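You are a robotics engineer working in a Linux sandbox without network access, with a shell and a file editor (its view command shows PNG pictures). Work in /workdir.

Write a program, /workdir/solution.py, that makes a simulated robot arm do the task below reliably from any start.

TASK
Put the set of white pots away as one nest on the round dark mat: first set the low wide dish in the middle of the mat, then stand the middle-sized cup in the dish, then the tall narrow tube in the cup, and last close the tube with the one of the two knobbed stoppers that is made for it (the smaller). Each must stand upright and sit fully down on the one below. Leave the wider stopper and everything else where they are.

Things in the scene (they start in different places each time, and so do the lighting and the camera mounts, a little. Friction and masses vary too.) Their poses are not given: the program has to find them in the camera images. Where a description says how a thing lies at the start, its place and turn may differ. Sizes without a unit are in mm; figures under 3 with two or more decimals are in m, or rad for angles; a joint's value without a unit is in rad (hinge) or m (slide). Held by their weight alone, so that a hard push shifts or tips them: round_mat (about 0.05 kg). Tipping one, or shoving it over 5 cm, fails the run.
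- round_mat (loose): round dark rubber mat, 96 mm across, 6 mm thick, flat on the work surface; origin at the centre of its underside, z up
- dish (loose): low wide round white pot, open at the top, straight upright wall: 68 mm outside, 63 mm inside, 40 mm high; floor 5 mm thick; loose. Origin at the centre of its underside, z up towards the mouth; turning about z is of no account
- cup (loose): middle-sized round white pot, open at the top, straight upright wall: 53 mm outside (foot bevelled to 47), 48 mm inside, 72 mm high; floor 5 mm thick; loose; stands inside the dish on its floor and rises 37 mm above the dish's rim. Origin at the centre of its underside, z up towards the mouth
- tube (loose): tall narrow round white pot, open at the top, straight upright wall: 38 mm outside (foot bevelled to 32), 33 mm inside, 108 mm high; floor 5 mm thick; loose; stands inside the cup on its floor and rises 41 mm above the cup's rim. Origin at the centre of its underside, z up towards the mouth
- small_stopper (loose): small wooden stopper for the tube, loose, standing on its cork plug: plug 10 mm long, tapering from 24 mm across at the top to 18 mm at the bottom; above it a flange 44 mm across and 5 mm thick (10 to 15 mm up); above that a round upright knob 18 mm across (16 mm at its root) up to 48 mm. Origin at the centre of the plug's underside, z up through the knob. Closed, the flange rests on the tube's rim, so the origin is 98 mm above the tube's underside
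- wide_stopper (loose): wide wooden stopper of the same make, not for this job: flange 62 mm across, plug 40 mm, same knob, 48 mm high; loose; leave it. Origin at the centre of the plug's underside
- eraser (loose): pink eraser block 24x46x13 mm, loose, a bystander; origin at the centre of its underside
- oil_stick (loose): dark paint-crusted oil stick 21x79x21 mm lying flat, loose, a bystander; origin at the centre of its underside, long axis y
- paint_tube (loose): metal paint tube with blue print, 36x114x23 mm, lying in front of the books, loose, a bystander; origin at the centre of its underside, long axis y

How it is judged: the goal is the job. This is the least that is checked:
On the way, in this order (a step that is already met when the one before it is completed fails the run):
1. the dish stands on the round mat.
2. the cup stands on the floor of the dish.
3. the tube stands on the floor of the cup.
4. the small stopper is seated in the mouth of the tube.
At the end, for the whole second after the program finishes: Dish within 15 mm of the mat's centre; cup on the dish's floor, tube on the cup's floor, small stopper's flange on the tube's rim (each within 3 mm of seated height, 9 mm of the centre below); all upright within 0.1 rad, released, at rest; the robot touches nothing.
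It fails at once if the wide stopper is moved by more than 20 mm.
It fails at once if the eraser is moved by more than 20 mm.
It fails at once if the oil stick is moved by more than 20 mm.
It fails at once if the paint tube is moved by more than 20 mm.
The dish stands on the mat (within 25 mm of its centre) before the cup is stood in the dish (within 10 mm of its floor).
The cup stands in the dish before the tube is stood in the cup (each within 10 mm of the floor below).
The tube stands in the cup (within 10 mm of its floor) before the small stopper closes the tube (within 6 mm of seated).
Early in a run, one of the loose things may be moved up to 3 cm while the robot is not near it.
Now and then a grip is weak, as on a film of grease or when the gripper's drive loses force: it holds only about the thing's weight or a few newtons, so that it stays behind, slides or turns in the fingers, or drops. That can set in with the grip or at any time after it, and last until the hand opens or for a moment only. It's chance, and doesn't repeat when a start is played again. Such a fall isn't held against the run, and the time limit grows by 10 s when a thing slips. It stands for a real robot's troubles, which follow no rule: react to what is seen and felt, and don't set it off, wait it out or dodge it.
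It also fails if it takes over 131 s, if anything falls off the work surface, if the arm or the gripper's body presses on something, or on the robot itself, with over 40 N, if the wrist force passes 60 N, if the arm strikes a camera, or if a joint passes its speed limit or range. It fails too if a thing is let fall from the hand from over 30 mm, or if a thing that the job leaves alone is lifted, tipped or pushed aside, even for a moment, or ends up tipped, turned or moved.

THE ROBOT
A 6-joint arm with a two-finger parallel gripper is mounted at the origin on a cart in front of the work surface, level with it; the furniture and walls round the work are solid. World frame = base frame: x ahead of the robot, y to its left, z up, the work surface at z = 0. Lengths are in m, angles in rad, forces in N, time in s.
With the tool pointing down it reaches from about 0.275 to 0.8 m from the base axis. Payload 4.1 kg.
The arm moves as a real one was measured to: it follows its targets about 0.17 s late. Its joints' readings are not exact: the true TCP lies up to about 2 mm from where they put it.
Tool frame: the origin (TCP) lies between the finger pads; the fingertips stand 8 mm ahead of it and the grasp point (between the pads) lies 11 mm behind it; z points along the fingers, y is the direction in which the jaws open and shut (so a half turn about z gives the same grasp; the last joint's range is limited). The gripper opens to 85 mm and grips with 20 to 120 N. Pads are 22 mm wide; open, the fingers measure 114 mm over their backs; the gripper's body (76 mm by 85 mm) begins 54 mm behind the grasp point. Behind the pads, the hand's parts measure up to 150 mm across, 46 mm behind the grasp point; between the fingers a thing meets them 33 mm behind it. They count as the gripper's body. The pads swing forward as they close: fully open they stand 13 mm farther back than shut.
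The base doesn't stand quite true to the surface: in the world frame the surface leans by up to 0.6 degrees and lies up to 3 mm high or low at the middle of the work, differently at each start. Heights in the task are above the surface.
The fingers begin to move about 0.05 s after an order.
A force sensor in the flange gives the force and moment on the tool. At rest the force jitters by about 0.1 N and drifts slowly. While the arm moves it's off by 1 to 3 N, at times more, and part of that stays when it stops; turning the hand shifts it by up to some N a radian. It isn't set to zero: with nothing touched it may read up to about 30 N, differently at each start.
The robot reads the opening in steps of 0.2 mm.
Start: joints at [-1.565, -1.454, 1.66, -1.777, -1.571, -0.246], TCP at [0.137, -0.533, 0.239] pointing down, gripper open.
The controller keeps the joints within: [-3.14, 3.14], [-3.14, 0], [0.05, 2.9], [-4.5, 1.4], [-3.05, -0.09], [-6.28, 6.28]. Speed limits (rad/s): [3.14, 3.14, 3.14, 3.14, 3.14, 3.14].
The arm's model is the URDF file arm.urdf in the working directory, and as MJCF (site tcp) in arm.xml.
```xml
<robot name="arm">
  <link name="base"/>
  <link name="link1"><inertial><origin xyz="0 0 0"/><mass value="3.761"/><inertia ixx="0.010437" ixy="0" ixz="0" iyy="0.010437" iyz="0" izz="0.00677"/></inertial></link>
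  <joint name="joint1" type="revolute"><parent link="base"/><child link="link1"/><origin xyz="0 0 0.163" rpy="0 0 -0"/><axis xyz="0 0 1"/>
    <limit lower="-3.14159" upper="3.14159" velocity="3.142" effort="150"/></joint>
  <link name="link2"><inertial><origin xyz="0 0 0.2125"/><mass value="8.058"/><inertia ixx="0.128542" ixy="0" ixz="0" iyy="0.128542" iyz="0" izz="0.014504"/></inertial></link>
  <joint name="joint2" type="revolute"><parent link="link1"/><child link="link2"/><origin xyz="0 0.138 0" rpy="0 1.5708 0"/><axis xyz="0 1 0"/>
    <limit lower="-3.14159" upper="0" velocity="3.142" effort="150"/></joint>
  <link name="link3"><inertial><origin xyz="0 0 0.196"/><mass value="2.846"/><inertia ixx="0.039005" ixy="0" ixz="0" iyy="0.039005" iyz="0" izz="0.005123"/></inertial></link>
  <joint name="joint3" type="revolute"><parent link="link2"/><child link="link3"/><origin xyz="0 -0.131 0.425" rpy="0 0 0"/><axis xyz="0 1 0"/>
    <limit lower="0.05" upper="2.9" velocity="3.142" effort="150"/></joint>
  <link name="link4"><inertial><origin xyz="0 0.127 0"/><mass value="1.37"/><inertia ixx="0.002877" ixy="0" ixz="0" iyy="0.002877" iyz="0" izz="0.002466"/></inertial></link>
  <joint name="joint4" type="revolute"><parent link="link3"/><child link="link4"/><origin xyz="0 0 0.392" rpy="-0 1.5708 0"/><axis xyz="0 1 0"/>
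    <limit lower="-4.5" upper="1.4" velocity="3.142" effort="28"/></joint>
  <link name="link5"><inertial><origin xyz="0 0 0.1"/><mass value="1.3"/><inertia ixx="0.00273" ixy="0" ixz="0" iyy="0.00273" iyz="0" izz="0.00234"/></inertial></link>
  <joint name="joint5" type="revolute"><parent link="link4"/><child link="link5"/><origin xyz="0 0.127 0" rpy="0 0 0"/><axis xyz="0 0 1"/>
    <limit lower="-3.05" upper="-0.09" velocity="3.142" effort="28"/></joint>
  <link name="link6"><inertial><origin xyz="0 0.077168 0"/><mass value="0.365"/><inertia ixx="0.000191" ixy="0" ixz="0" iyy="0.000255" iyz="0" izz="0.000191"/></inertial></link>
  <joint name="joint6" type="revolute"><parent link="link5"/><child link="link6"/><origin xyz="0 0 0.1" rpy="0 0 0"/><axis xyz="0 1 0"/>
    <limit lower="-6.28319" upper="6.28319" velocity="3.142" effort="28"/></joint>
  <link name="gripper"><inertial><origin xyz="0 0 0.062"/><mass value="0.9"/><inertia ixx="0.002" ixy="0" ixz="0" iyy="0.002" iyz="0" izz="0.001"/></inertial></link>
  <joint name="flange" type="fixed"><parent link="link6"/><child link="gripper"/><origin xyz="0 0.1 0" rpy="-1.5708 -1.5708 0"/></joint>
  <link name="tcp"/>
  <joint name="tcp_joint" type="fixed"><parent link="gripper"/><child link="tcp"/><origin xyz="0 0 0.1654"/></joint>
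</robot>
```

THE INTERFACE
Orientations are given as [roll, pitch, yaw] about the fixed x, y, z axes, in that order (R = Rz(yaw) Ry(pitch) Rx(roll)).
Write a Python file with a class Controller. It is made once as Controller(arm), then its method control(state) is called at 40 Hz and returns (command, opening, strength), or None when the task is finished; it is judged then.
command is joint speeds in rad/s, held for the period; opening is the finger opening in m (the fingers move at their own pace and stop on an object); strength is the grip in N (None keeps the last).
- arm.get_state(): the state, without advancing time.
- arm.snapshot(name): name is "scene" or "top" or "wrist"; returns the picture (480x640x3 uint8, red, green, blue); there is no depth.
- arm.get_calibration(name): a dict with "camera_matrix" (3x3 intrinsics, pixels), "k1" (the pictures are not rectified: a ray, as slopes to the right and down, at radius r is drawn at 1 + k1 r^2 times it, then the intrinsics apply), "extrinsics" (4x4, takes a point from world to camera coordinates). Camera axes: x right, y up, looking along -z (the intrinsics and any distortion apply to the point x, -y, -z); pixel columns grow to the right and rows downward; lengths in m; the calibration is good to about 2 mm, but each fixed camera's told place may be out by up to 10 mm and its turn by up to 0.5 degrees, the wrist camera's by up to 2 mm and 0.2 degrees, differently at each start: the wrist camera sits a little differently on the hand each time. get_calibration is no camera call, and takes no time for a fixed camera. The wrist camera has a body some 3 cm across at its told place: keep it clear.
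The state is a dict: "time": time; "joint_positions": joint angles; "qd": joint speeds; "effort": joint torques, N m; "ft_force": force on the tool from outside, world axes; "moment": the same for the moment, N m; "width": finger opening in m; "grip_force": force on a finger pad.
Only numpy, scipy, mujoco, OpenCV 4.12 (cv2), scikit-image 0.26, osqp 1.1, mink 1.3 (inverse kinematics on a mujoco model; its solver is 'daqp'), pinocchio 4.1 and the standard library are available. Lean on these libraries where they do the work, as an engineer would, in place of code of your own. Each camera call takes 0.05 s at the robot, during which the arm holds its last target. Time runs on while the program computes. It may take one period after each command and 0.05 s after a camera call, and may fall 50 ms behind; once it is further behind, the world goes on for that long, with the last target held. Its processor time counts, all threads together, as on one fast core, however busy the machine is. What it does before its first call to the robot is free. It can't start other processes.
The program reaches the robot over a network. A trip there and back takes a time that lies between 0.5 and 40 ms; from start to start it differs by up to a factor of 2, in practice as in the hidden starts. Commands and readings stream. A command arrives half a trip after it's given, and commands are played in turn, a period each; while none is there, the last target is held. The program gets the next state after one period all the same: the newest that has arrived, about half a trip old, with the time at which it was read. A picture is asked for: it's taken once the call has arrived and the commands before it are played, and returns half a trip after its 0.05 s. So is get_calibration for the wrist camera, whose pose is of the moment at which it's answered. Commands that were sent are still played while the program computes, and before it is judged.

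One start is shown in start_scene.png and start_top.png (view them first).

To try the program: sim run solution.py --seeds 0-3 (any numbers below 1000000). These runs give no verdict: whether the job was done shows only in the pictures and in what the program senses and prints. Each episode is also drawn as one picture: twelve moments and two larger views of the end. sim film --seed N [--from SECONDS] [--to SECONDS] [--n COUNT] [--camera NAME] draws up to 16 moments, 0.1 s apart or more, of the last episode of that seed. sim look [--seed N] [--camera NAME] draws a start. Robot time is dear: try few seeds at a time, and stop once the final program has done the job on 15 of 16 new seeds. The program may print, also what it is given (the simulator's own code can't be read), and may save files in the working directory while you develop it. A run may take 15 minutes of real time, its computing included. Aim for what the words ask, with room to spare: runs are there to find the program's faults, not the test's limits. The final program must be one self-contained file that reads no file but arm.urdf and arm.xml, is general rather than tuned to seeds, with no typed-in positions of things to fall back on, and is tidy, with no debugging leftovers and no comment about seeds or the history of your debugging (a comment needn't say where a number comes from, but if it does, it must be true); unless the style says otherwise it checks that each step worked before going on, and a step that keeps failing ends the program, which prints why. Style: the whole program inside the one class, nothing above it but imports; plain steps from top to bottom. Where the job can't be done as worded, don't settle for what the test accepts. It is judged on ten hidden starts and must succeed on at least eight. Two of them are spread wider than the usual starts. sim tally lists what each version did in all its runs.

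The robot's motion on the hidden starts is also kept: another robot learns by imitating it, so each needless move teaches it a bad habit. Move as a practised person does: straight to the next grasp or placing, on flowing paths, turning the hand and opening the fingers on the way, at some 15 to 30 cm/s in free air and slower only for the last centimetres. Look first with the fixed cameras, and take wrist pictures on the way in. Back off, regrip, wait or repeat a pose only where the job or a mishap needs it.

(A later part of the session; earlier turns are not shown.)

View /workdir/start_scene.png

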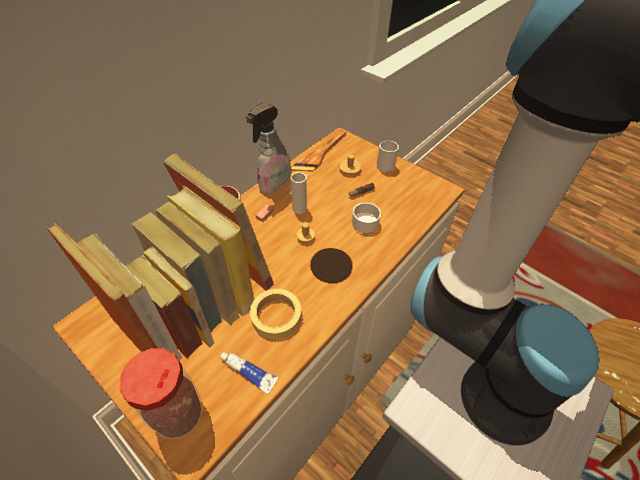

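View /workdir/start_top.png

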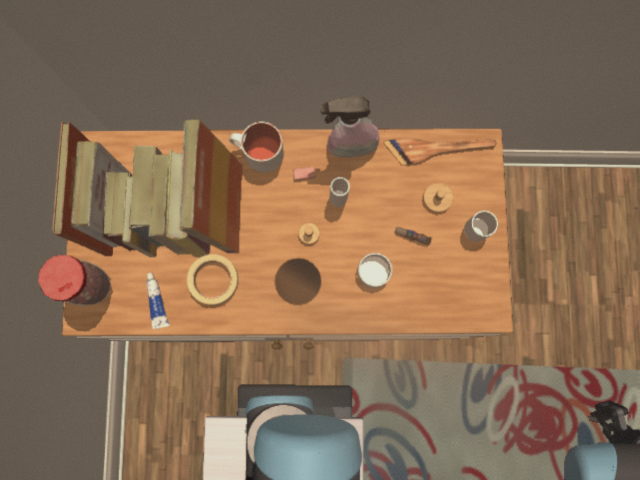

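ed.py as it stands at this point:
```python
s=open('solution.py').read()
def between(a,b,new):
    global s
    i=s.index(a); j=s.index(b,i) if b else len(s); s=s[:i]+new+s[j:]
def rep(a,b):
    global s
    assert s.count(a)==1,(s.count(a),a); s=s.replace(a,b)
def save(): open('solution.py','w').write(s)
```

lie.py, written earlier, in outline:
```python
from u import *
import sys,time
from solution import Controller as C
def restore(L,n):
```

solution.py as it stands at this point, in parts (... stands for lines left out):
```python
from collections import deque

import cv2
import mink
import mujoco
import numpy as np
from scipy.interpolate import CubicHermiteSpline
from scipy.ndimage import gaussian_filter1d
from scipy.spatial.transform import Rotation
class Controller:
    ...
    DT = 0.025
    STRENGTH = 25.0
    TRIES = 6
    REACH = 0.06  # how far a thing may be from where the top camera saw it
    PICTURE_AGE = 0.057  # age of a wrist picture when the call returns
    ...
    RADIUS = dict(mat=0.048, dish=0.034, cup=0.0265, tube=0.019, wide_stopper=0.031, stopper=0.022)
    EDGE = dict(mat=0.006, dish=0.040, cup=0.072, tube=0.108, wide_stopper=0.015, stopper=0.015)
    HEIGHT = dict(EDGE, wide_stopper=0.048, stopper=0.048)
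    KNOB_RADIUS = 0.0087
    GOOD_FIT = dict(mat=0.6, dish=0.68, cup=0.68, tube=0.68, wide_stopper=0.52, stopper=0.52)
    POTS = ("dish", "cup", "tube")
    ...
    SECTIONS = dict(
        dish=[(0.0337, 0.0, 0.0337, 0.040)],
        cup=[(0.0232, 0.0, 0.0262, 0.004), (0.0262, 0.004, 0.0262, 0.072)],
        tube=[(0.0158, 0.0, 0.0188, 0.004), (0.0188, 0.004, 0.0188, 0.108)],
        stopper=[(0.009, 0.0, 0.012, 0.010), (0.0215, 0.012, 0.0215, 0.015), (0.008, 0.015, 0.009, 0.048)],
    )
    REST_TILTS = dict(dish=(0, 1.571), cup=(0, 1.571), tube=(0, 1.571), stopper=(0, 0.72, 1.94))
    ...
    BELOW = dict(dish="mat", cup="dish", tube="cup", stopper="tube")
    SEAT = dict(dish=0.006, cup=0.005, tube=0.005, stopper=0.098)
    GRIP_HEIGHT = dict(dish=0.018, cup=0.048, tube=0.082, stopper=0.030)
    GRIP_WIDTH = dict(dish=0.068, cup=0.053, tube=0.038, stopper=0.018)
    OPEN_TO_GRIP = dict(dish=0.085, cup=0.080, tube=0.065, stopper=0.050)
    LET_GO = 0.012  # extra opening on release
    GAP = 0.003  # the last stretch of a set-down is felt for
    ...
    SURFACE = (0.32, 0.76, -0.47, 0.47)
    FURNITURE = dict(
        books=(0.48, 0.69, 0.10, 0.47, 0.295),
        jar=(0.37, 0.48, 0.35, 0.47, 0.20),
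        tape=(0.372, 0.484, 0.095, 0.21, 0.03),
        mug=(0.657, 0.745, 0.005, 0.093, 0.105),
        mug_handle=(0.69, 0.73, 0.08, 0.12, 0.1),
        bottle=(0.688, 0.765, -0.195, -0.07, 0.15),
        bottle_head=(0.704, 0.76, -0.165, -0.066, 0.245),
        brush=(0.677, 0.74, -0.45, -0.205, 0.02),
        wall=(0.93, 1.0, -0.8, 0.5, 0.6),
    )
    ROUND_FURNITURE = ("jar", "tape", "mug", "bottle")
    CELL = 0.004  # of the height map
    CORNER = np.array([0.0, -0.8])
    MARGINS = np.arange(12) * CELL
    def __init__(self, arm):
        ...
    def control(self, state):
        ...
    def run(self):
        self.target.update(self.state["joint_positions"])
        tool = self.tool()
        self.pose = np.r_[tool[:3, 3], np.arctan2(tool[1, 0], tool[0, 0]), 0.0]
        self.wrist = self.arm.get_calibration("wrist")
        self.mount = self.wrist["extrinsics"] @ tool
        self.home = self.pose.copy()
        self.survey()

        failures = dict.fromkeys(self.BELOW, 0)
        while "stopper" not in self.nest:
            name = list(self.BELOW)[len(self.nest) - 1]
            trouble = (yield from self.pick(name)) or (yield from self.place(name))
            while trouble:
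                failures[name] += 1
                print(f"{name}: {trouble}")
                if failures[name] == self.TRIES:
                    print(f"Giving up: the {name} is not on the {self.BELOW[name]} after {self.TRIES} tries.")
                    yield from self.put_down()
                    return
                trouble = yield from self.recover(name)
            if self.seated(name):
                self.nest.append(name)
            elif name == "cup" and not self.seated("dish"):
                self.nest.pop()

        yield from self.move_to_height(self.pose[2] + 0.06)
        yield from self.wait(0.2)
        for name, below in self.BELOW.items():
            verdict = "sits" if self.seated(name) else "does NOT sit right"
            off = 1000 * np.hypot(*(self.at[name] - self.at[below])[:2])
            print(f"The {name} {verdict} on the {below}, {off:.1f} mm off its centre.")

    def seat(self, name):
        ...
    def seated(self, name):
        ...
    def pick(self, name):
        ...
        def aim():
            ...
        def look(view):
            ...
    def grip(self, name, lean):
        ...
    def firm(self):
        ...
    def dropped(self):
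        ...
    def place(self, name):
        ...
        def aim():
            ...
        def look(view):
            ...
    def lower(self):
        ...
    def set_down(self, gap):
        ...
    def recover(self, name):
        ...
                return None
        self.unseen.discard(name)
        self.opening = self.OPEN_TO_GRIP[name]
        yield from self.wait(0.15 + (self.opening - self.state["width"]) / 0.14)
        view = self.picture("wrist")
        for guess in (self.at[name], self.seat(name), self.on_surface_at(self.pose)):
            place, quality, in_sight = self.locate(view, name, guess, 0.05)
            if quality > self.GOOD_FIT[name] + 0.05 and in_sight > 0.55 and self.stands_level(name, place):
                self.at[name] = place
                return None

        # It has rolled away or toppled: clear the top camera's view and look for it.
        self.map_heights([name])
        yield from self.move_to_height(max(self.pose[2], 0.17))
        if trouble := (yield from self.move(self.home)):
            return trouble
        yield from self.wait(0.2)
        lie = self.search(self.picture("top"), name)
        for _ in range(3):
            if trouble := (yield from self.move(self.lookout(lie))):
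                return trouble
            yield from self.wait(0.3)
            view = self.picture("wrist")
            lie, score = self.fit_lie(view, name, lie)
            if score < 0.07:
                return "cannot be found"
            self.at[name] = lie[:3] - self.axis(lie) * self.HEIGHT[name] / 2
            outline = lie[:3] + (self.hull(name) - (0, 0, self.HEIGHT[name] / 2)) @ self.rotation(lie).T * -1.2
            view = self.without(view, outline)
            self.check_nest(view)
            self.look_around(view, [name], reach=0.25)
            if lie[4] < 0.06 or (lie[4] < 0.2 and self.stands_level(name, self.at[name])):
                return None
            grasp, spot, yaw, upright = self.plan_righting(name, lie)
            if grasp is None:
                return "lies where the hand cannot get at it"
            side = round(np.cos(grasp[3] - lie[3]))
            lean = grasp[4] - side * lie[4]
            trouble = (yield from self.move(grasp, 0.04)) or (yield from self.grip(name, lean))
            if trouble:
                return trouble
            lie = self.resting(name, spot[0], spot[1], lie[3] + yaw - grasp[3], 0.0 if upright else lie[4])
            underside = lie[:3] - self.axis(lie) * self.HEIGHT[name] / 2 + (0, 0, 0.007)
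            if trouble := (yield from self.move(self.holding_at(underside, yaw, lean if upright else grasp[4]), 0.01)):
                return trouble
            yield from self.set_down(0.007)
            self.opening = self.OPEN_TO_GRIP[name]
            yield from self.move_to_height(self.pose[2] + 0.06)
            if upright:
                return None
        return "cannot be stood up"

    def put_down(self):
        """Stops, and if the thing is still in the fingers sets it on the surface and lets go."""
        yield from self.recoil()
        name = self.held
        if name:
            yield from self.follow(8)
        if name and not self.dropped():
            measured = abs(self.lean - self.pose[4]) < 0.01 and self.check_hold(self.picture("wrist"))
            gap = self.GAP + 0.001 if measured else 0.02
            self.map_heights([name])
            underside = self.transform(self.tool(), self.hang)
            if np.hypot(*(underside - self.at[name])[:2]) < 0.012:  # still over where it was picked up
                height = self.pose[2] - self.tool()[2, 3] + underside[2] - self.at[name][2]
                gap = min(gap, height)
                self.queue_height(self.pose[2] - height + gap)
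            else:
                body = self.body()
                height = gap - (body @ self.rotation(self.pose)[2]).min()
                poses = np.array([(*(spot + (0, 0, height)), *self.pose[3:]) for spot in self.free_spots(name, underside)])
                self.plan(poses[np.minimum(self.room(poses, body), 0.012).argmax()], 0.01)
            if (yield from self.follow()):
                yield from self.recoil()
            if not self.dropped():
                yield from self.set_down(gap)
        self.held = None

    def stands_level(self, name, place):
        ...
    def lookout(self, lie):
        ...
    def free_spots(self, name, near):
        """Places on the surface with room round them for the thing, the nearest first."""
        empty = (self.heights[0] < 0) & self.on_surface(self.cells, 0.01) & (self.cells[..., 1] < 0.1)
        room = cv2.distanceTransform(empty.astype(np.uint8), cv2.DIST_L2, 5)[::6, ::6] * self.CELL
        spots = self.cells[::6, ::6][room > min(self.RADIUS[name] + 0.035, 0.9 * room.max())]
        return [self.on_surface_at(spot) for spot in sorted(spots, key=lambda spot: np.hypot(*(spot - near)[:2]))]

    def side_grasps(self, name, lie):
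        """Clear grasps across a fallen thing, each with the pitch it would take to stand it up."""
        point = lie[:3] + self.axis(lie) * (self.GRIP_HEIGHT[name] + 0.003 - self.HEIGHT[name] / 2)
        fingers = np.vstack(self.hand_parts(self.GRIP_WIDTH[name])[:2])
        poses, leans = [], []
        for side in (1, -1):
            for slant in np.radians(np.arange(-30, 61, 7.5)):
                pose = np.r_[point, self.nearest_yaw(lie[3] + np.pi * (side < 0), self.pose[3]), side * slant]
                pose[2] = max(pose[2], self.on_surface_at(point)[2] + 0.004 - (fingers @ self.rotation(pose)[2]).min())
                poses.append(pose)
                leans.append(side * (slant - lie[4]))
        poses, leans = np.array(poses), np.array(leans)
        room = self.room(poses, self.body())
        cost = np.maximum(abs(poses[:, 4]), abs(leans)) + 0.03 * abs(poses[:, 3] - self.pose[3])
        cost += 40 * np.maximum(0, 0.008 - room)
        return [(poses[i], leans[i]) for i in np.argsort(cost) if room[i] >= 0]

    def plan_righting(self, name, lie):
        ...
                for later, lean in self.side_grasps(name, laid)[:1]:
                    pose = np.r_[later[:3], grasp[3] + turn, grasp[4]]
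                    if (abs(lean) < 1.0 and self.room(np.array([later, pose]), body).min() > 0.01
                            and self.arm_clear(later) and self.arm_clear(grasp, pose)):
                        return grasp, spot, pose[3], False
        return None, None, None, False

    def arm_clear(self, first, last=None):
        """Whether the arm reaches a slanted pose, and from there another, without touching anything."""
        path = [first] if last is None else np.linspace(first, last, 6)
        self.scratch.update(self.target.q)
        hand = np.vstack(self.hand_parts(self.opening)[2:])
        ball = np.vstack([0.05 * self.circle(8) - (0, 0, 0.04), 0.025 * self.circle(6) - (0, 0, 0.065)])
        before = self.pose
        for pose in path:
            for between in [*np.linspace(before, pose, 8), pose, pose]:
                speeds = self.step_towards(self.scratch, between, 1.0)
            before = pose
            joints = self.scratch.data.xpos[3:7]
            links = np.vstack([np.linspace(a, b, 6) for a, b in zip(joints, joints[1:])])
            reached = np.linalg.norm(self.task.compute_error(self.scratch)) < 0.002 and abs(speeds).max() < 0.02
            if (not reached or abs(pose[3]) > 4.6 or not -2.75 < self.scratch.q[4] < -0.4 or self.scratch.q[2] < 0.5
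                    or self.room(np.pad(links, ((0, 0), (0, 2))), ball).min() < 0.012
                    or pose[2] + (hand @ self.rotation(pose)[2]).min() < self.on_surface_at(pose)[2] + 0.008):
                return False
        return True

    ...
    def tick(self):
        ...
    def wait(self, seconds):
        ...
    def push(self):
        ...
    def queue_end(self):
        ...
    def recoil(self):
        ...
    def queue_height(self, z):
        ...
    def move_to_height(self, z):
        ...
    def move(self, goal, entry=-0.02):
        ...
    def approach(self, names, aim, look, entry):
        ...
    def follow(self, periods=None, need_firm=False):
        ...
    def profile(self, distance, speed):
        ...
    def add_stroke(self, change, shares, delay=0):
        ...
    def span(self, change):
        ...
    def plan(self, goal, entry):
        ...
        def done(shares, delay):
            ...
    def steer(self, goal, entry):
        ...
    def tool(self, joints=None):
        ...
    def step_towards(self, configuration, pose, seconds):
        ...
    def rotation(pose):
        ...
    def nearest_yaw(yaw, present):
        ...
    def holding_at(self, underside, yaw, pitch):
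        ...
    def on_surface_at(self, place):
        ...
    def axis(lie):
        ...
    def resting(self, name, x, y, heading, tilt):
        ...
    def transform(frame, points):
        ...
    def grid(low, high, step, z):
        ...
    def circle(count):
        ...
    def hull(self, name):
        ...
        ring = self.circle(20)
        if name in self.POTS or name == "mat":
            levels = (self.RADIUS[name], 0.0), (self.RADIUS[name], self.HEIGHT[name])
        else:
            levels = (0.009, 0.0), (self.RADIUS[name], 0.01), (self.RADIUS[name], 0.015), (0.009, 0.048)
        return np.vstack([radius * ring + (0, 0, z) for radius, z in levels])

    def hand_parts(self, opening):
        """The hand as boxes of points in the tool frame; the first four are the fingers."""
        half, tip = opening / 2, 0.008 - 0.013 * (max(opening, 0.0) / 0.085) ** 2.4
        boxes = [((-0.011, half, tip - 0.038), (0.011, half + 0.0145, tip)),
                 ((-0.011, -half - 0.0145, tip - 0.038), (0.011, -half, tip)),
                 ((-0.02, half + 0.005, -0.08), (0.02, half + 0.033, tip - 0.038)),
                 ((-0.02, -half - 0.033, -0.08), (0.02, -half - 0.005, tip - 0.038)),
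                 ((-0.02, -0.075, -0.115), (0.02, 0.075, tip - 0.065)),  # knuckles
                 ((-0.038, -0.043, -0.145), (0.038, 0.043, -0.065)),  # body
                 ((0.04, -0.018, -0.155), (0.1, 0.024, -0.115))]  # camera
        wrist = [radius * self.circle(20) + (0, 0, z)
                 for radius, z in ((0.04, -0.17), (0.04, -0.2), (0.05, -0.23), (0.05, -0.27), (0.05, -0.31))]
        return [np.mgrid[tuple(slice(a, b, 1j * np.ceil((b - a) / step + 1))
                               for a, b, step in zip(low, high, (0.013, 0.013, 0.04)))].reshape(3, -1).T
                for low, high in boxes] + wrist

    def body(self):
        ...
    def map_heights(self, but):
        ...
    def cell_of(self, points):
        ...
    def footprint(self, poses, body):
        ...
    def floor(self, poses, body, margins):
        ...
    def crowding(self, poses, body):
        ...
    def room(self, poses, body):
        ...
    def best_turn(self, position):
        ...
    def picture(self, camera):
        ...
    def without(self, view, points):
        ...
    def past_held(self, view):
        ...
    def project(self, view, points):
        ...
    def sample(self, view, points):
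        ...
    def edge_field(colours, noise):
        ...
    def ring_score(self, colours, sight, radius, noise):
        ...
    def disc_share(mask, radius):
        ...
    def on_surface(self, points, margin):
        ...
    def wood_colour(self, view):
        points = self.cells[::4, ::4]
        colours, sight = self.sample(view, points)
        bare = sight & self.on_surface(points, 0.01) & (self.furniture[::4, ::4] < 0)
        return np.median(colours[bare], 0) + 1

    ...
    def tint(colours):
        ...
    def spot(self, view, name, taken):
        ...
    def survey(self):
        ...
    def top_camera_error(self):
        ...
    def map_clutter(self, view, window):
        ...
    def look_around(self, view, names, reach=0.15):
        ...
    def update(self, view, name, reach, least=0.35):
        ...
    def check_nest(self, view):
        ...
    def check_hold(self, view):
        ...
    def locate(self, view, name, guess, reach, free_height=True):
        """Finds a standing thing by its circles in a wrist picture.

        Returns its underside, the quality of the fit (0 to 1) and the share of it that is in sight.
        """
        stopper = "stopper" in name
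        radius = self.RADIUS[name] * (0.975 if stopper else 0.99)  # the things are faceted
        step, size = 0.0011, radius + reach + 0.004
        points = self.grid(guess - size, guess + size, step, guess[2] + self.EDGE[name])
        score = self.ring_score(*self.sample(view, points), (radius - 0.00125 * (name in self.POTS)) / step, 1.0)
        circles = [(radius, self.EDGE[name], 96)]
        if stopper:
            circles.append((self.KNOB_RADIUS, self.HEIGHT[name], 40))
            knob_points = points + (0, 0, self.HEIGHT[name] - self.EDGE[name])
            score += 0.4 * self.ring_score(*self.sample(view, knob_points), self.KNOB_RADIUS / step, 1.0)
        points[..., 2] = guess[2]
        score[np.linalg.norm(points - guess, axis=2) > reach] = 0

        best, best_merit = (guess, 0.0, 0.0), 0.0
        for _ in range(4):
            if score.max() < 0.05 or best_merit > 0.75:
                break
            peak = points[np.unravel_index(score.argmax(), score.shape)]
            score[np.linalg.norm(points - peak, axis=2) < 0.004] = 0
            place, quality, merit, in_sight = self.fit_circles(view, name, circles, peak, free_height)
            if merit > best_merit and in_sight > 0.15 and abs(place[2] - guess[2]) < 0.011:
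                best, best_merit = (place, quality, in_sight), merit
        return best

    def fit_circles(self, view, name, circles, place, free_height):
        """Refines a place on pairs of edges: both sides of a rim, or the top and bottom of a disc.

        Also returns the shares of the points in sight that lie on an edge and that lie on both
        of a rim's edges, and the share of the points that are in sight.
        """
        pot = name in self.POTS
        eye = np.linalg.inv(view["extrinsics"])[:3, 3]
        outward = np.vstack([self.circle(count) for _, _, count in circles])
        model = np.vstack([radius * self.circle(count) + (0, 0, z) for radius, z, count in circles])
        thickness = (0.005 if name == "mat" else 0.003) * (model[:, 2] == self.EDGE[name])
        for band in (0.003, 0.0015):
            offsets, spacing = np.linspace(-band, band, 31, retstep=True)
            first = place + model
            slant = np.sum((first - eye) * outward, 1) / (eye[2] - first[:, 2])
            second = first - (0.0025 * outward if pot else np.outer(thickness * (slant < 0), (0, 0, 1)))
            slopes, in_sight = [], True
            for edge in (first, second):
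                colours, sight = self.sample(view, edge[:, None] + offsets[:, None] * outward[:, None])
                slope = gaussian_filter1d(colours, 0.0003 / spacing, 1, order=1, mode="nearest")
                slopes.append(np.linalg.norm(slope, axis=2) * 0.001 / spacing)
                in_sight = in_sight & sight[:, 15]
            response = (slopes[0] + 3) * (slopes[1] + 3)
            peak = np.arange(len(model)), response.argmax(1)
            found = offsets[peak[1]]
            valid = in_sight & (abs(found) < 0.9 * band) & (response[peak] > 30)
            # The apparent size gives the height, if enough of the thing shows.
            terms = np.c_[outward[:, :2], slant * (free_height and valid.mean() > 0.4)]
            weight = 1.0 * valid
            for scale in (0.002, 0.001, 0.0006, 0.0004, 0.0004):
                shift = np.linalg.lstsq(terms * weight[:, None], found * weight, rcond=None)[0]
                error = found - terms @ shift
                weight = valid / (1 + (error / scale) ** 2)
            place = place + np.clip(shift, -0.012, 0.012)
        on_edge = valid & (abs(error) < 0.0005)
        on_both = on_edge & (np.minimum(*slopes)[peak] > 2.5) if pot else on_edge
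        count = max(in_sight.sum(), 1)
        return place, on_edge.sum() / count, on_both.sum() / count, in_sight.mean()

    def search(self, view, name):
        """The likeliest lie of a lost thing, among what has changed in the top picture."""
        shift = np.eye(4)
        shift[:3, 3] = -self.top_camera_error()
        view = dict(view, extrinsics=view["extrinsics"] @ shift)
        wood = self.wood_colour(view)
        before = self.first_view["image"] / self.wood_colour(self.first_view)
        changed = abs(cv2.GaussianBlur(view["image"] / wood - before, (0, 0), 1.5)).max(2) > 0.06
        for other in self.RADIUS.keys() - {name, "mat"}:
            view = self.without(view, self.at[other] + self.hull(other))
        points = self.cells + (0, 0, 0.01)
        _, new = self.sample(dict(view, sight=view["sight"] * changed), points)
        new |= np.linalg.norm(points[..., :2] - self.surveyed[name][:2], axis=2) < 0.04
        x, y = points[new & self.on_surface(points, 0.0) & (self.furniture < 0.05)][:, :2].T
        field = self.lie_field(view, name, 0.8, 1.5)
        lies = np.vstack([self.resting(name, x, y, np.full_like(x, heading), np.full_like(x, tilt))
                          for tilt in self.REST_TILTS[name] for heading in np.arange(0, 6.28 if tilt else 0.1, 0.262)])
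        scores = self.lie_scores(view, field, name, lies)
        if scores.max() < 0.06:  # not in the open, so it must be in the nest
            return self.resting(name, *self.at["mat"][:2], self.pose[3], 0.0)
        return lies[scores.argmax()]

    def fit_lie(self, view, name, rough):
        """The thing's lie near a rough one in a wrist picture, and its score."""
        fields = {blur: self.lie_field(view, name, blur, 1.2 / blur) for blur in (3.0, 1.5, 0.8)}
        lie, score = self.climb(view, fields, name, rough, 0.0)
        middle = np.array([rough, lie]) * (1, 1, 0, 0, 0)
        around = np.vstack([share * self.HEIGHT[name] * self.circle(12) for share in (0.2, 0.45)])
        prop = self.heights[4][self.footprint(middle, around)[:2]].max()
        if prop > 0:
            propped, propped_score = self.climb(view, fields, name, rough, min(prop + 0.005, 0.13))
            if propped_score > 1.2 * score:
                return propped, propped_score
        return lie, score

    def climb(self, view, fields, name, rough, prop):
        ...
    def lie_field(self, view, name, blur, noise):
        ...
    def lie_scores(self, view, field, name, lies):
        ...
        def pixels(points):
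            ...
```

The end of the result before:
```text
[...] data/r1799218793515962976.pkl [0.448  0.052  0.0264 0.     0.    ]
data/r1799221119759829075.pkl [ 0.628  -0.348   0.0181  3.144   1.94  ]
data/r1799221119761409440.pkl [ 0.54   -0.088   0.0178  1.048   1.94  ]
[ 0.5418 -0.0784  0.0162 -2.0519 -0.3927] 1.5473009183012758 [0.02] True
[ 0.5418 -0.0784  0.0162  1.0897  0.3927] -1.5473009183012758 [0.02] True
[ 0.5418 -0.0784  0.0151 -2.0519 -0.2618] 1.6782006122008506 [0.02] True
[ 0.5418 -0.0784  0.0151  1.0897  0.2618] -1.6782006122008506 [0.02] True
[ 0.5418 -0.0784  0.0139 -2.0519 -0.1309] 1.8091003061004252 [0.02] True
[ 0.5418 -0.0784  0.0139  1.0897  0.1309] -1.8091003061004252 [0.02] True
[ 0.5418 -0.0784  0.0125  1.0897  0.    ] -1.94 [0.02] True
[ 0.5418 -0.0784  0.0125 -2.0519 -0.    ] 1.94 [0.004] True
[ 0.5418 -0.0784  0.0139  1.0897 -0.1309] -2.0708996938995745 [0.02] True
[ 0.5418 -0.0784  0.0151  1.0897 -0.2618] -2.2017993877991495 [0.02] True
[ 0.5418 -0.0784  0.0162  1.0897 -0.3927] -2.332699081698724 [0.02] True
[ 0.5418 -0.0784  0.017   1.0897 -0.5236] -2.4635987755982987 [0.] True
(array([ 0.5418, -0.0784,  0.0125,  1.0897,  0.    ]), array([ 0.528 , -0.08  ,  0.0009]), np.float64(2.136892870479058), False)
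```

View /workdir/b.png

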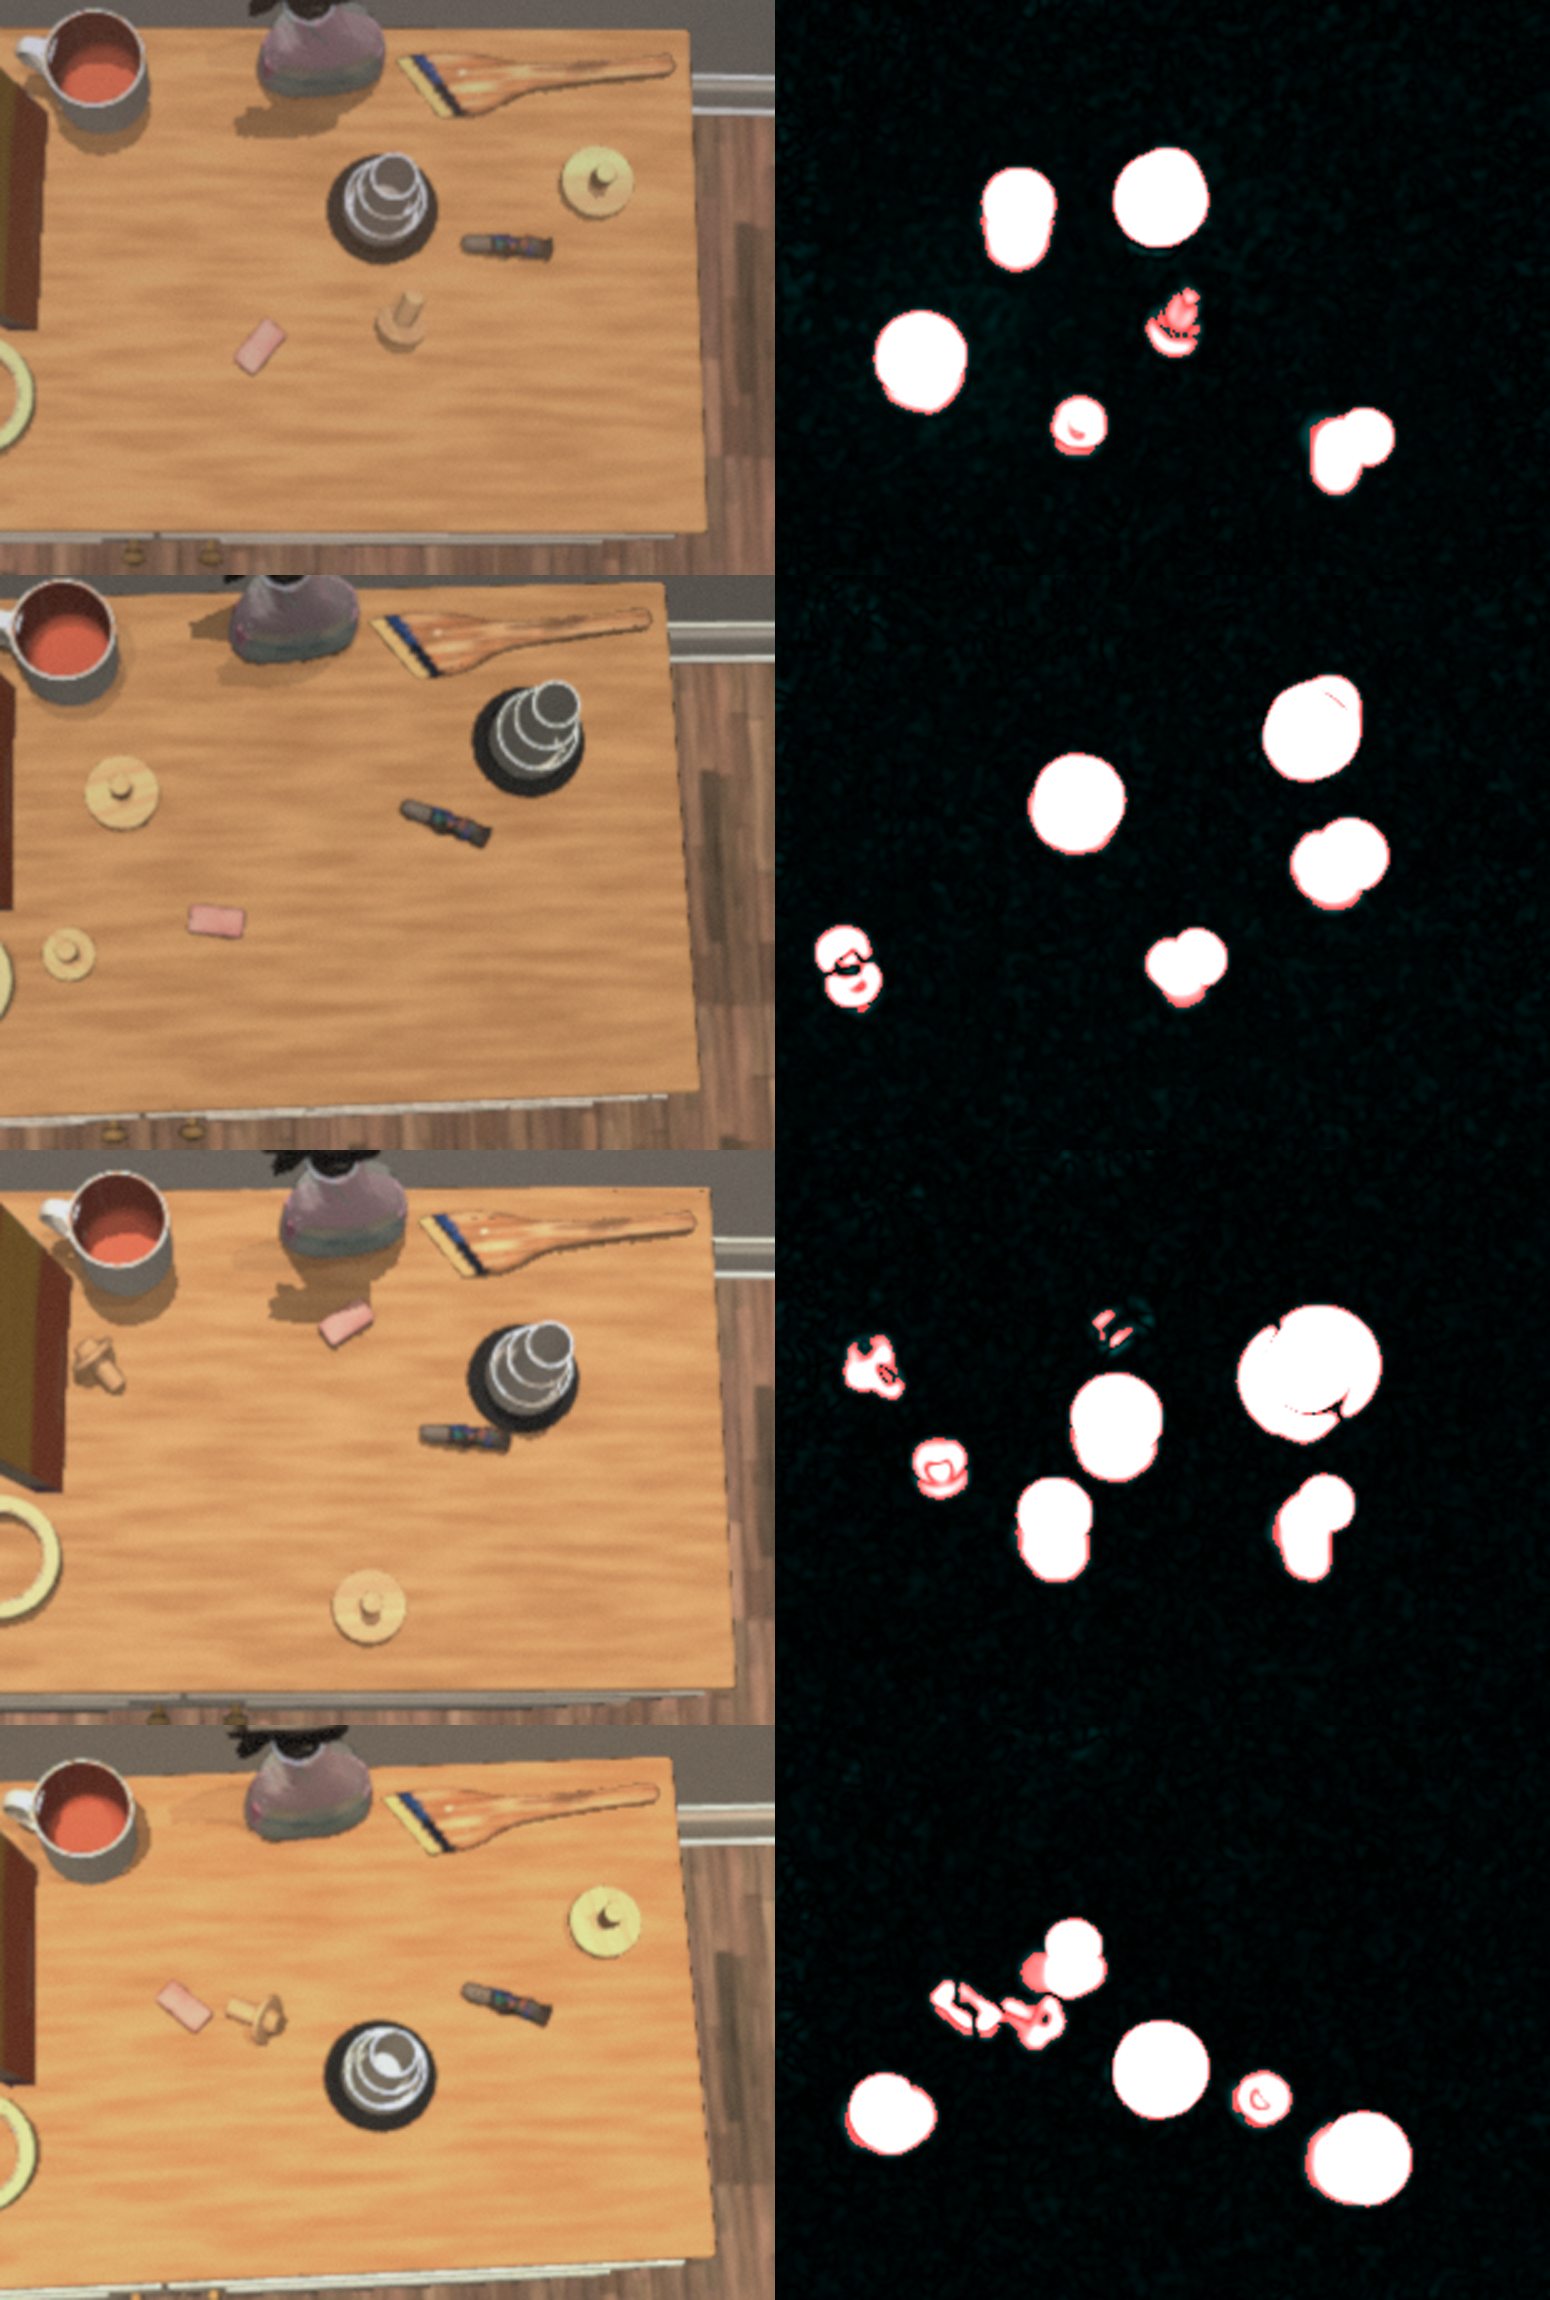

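```bash
cd /workdir; python - <<'E'
from ed import *
between("        failures = dict.fromkeys","            if self.seated(name):\n                self.nest.append",'''        tries = dict.fromkeys(self.BELOW, 0)
        while "stopper" not in self.nest:
            name = list(self.BELOW)[len(self.nest) - 1]
            tries[name] += 1
            trouble = (yield from self.pick(name)) or (yield from self.place(name))
            for _ in range(self.RECOVERIES):
                if trouble and tries[name] < self.TRIES:
                    print(f"{name}: {trouble}")
                    trouble = yield from self.recover(name)
            if trouble:
                print(f"Giving up on the {name} after repeated failures; the last: {trouble}.")
                yield from self.put_down()
                return
''')
rep("    TRIES = 6\n","    TRIES = 6  # at putting one thing in its place\n    RECOVERIES = 3  # in a row, after one mishap\n")
rep('''        return np.median(colours[bare], 0) + 1
''','''        colours = colours[bare if bare.any() else sight] + 1
        blueness = colours[:, 2] / colours[:, 0]
        return np.median(colours[blueness < 1.25 * np.percentile(blueness, 20)], 0)
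''')
rep('''                best, best_merit = (place, quality, in_sight), merit
''','''                if not stopper or self.wooden(view, place + (0, 0, self.EDGE[name]) + 0.7 * radius * self.circle(24)):
                    best, best_merit = (place, quality, in_sight), merit
''')
rep("    def fit_circles(",'''    def wooden(self, view, points):
        colours, sight = self.sample(view, points[None])
        red, _, blue = ((colours[sight] + 1) / self.wood_colour(view)).T
        return np.sum(blue < 1.55 * red) > 0.4 * len(red)

    def fit_circles(''')
between("        for other in self.RADIUS.keys() - {name, \"mat\"}:","    def fit_lie(",'''        for other in self.RADIUS.keys() - {name, "mat"}:
            view = self.without(view, self.at[other] + self.hull(other))
        field = self.lie_field(view, name, 0.8, 1.5)
        if name in self.POTS:
            likely = changed * field[..., 3]
        else:  # bared wood has changed too, but has no edges
            edges = np.hypot(*self.edge_field(view["image"].astype(np.float32), 3.0)) > 0.5
            likely = changed * edges * cv2.erode(field[..., 3], np.ones((7, 7)))
        points = self.cells + (0, 0, 0.01)
        _, likely = self.sample(dict(view, sight=likely.astype(np.uint8)), points)
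        density = self.disc_share(likely & self.on_surface(points, -0.02), 0.028 / self.CELL)
        if density.max() < 0.1:  # not in the open: still where it was, or in the nest
            near = self.at[name] if self.opening_unused(name) else self.at["mat"]
            return self.resting(name, near[0], near[1], self.pose[3], 0.0)
        centre = points[np.unravel_index(density.argmax(), density.shape)]
        x, y, _ = self.grid(centre - 0.4 * self.HEIGHT[name], centre + 0.4 * self.HEIGHT[name], 0.002, 0).reshape(-1, 3).T
        lies = np.vstack([self.resting(name, x, y, np.full_like(x, heading), np.full_like(x, tilt))
                          for tilt in self.REST_TILTS[name] for heading in np.arange(0, 6.28 if tilt else 0.1, 0.262)])
        return lies[self.lie_scores(view, field, name, lies).argmax()]

''')
rep('''        if density.max() < 0.1:  # not in the open: still where it was, or in the nest
            near = self.at[name] if self.opening_unused(name) else self.at["mat"]
''','''        if density.max() < 0.1:  # nothing new in the open: it is where it first stood, or in the nest
            first = self.surveyed[name] + self.top_camera_error()
            _, gone = self.sample(dict(view, sight=changed.astype(np.uint8)), (first + 0.5 * self.hull(name))[None])
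            near = self.at["mat"] if gone.mean() > 0.5 else first
''')
between("    def side_grasps(","    def arm_clear(",'''    def side_grasps(self, name, lie, heights):
        """Clear grasps across a fallen thing at these heights on it, the best first.

        Each comes with its height and with the pitch it would take to stand the thing up.
        """
        fingers = np.vstack(self.hand_parts(self.GRIP_WIDTH[name])[:2])
        height, side, slant = np.reshape(np.meshgrid(heights, (1, -1), np.radians(np.arange(-30, 61, 7.5))), (3, -1))
        poses = np.c_[lie[:3] + np.outer(height - self.HEIGHT[name] / 2, self.axis(lie)),
                      self.nearest_yaw(lie[3] + np.pi * (side < 0), self.pose[3]), side * slant]
        lowest = self.on_surface_at(lie)[2] + 0.004 - (self.rotation(poses)[:, 2] @ fingers.T).min(1)
        poses[:, 2] = np.maximum(poses[:, 2], lowest)
        lean = side * (slant - lie[4])
        room = self.room(poses, self.body())
        cost = np.maximum(abs(slant), abs(lean)) + 0.03 * abs(poses[:, 3] - self.pose[3])
        cost += 40 * np.maximum(0, 0.008 - room) + 10 * abs(height - heights[0])
        return [(poses[i], height[i], lean[i]) for i in np.argsort(cost) if room[i] >= 0]

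    def plan_righting(self, name, lie):
        """A grasp, the spot and yaw at which to put the thing, and whether it will stand there.

        If it cannot be stood up from where it lies, it is to be laid where it can. None if neither works.
        """
        heights = [self.GRIP_HEIGHT[name] + 0.003]
        if name in self.POTS:
            heights += [self.HEIGHT[name] - 0.012, self.HEIGHT[name] - 0.03]
        grasps = self.side_grasps(name, lie, heights)
        options = sorted(product(self.free_spots(name, lie[:3]), np.radians(np.arange(-180, 180, 30))),
                         key=lambda option: np.hypot(*(option[0][:2] - lie[:2])) + 0.08 * abs(option[1]))[:500]
        body = self.body()

        for grasp, height, lean in [g for g in grasps if abs(g[2]) < 1.1 and self.arm_clear(g[0])][:4]:
            poses = np.array([(*(spot + (0, 0, height)), grasp[3] + turn, lean) for spot, turn in options])
            for i in np.flatnonzero(self.room(poses, body) > 0.01)[:25]:
                if self.arm_clear(grasp, poses[i]):
                    return grasp, options[i][0], poses[i, 3], True

        grasp = next((g[0] for g in sorted(grasps, key=lambda g: abs(g[0][4])) if self.arm_clear(g[0])), None)
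        for spot, turn in options if grasp is not None else []:
            laid = self.resting(name, spot[0], spot[1], lie[3] + turn, lie[4])
            if self.heights[3][self.cell_of(self.fallen_hull(name, laid))].max() > 0:
                continue
            for later, _, lean in self.side_grasps(name, laid, heights[:1])[:1]:
                pose = np.r_[later[:3], grasp[3] + turn, grasp[4]]
                if (abs(lean) < 1.05 and self.room(np.array([later, pose]), body).min() > 0.01
                        and self.arm_clear(later) and self.arm_clear(grasp, pose)):
                    return grasp, spot, pose[3], False
        return None

''')
rep("from collections import deque\n","from collections import deque\nfrom itertools import product\n")
rep("    def hand_parts(",'''    def fallen_hull(self, name, lie):
        """Points that enclose a fallen thing with a little to spare."""
        return lie[:3] - 1.2 * (self.hull(name) - (0, 0, self.HEIGHT[name] / 2)) @ self.rotation(lie).T

    def underside(self, name, lie):
        return lie[:3] - self.axis(lie) * self.HEIGHT[name] / 2

    def hand_parts(''')
between("        # It has rolled away or toppled","    def put_down(",'''        # It has rolled away or toppled: clear the top camera's view and look for it.
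        self.map_heights([name])
        yield from self.move_to_height(max(self.pose[2], 0.17))
        if trouble := (yield from self.move(self.home)):
            return trouble
        yield from self.wait(0.3)
        return (yield from self.stand_up(name, self.search(self.picture("top"), name)))

    def stand_up(self, name, lie):
        """Looks closely at the lost thing and, if it has toppled, stands it on a free spot."""
        for _ in range(3):
            if trouble := (yield from self.move(self.lookout(lie))):
                return trouble
            yield from self.wait(0.3)
            view = self.picture("wrist")
            lie, score = self.fit_lie(view, name, lie)
            if score < (0.12 if name in self.POTS else 0.055):
                return "cannot be found"
            self.at[name] = self.underside(name, lie)
            view = self.without(view, self.fallen_hull(name, lie))
            self.check_nest(view)
            self.look_around(view, [name], reach=0.25)
            if lie[4] < 0.06 or (lie[4] < 0.2 and self.stands_level(name, self.at[name])):
                return None

            plan = self.plan_righting(name, lie)
            if not plan:
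                self.opening = self.GRIP_WIDTH[name] + 0.01
                plan = self.plan_righting(name, lie)
            if not plan:
                return "lies where the hand cannot get at it"
            grasp, spot, yaw, upright = plan
            lean = grasp[4] - round(np.cos(grasp[3] - lie[3])) * lie[4]
            if trouble := (yield from self.move(grasp, 0.04)) or (yield from self.grip(name, lean)):
                return trouble

            lie = self.resting(name, spot[0], spot[1], lie[3] + yaw - grasp[3], 0.0 if upright else lie[4])
            above = self.holding_at(self.underside(name, lie) + (0, 0, 0.007), yaw, lean if upright else grasp[4])
            if trouble := (yield from self.move(above, 0.01)):
                return trouble
            yield from self.set_down(0.007)
            yield from self.move_to_height(self.pose[2] + 0.06)
            self.opening = self.OPEN_TO_GRIP[name]
            if upright:
                return None
        return "cannot be stood up"

''')
rep("quality > self.GOOD_FIT[name] + 0.05","quality > 1.18 * self.GOOD_FIT[name]")
save()
E
cat > t.py <<'E'
from lie import *
s=C(None);R={'stopper':[],'pot':[]}
for f in sorted(glob.glob('data/r*'))[6:]:
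  L=load(f)
  for n in L['notes']:
    if n['kind']=='locate' and n['res'][1]>.62 and n['res'][2]>.45 and n['name']!='mat':
        v=dict(L['cal']['wrist'],extrinsics=n['ext'],image=L['pics'][n['pic']]['im'],sight=np.unpackbits(n['sight']).reshape(480,640))
        c,sg=s.sample(v,(n['res'][0]+(0,0,s.EDGE[n['name']])+.7*s.RADIUS[n['name']]*s.circle(24))[None]);c=(c[sg]+1)/s.wood_colour(v)
        R['stopper' if 'stop' in n['name'] else 'pot'].append(np.median(c[:,2]/c[:,0]))
print(np.sort(R['stopper'])[-12:],np.sort(R['pot'])[:12])
for f in sorted(glob.glob('data/r*'))[10:]:
  L=load(f);seen=set()
  for n in L['notes']:
    if n['kind'] in('search','fit') and (n['kind'],n['name']) not in seen:
        seen.add((n['kind'],n['name']));s,v=restore(L,n);t=time.time()
        if n['kind']=='search': print(n['name'],'search',s.search(v,n['name']),round(time.time()-t,1))
        else:
            lie=n['res'][0];s.unseen=set();s.at[n['name']]=s.underside(n['name'],lie);s.look_around(s.without(v,s.fallen_hull(n['name'],lie)),[n['name']],.25)
            p=s.plan_righting(n['name'],lie)
            if not p: s.opening=s.GRIP_WIDTH[n['name']]+.01;p=s.plan_righting(n['name'],lie)
            print('      fit',lie,s.opening,p,round(time.time()-t,1))
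E
python t.py
```

```text
[1.3563 1.3661 1.3831 1.3837 1.4048 1.4085 1.4134 1.4282 1.4452 1.4452
 1.4521 1.9681] [1.6138 1.6164 1.6291 1.6368 1.6414 1.7567 1.7874 1.7937 1.8    1.8013
 1.8037 1.8074]
cup search [ 0.4312 -0.0148  0.0252  1.834   1.571 ] 0.7
      fit [ 0.4299 -0.0161  0.0258  1.739   1.571 ] 0.08 (array([ 0.4289, -0.0102,  0.0258, -1.4026, -0.6545]), array([ 0.408 ,  0.016 , -0.0012]), np.float64(-1.402573870130856), True) 0.3
tube search [ 0.5668 -0.0512  0.0172  1.048   1.571 ] 1.1
      fit [ 0.5687 -0.0515  0.0169  1.0327  1.571 ] 0.065 (array([ 0.5846, -0.0249,  0.0169, -2.1089, -0.    ]), array([ 0.552 , -0.08  , -0.0017]), np.float64(-2.6325193314606903), False) 0.3
cup search [ 0.4812 -0.1628  0.0302  1.31    1.571 ] 0.5
      fit [ 0.4881 -0.1634  0.0301  1.3174  1.571 ] 0.08 (array([ 0.4919, -0.1489,  0.03  , -1.8241, -0.6545]), array([ 0.48  , -0.176 ,  0.0039]), np.float64(-1.3005501784041593), True) 0.3
tube search [ 0.4928 -0.2692  0.0234  5.24    1.571 ] 1.4
      fit [ 0.493  -0.269   0.0217 -1.1503  1.571 ] 0.065 (array([ 0.5028, -0.2909,  0.0217, -1.1503,  0.7854]), array([ 0.504 , -0.272 ,  0.0045]), np.float64(-1.1503387330340724), True) 0.2
stopper search [ 0.4908 -0.2072  0.0283  0.      0.    ] 0.7
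      fit [ 0.4996 -0.2102  0.0259 -0.4065  0.66  ] 0.05 (array([ 0.5047, -0.2124,  0.033 , -0.4065,  0.1309]), array([ 0.48  , -0.2   ,  0.0043]), np.float64(-0.4065153324703008), True) 0.2
cup search [ 0.5492 -0.1328  0.0293  0.786   1.571 ] 0.5
      fit [ 0.5527 -0.136   0.0282  0.7656  1.571 ] 0.08 (array([ 0.5636, -0.1256,  0.0282, -2.376 , -0.7854]), array([ 0.6  , -0.152,  0.003]), np.float64(-2.3759970701381365), True) 0.2
tube search [ 0.5788 -0.1712  0.0214  0.524   1.571 ] 1.2
      fit [ 0.5802 -0.1739  0.021   0.5182  1.571 ] 0.065 (array([ 0.6071, -0.1586,  0.021 , -2.6234, -0.    ]), array([ 0.552 , -0.152 ,  0.0028]), np.float64(-2.0998257428634313), False) 0.2
stopper search [0.4468 0.0528 0.0264 0.     0.    ] 0.7
      fit [0.4486 0.0537 0.0234 3.0808 0.    ] 0.05 (array([ 0.4486,  0.0537,  0.0324, -3.2024,  0.    ]), array([0.432 , 0.016 , 0.0024]), np.float64(-3.2024030354710944), True) 0.2
cup search [ 0.5732 -0.1588  0.027   4.716   1.571 ] 0.5
      fit [ 0.5725 -0.158   0.0252  1.7005  1.571 ] 0.08 (array([ 0.5694, -0.1342,  0.0252, -1.4411, -0.5236]), array([ 0.528 , -0.104 ,  0.0005]), np.float64(-1.4411335604572186), True) 0.2
tube search [ 0.4948 -0.3412  0.0201  3.668   1.571 ] 1.2
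      fit [ 0.4975 -0.3415  0.018  -2.6887  1.571 ] 0.065 (array([ 0.4696, -0.3551,  0.018 , -2.6887,  0.7854]), array([ 0.48  , -0.344 ,  0.0013]), np.float64(-2.688662719156284), True) 0.3
stopper search [0.5948 0.0768 0.0234 0.     0.    ] 0.7
      fit [ 0.626  -0.3456  0.0435 -2.992   1.1828] 0.027999999999999997 None 0.0
cup search [ 0.4912 -0.0448  0.0271  1.572   1.571 ] 0.5
      fit [ 0.4929 -0.0444  0.0269  1.5589  1.571 ] 0.08 (array([ 0.493 , -0.0294,  0.0269, -1.5827, -0.    ]), array([ 0.456 , -0.056 ,  0.0008]), np.float64(-1.0590557989626808), False) 0.1
tube search [ 0.5488 -0.1232  0.0195  0.786   1.571 ] 1.1
      fit [ 0.5479 -0.1216  0.0171  0.738   1.571 ] 0.065 (array([ 0.5709, -0.1007,  0.0171, -2.4036, -0.6545]), array([ 0.528 , -0.08  ,  0.0008]), np.float64(-2.4035981311690064), True) 0.2
stopper search [ 0.5388 -0.0872  0.0179  1.048   1.94  ] 0.7
      fit [ 0.5379 -0.0858  0.0156  1.0897  1.94  ] 0.05 (array([ 0.5418, -0.0784,  0.0125,  1.0897,  0.    ]), array([ 0.48  , -0.08  ,  0.0009]), np.float64(2.136892870479058), False) 0.4
cup search [ 0.4992 -0.0628  0.0277  0.524   1.571 ] 0.5
      fit [ 0.5035 -0.0635  0.027  -2.6088  1.571 ] 0.08 (array([ 0.4828, -0.0756,  0.027 , -2.6088,  0.7854]), array([ 0.456 , -0.104 ,  0.0015]), np.float64(-2.608812927484841), True) 0.2
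tube search [ 0.6648 -0.1412  0.02    1.31    1.571 ] 1.0
      fit [ 0.6657 -0.1388  0.0172  4.4785  1.5706] 0.065 (array([ 0.656 , -0.1797,  0.0172, -1.8046,  0.7854]), array([ 0.576 , -0.176 ,  0.0005]), np.float64(-1.8046362091744483), True) 0.1
```

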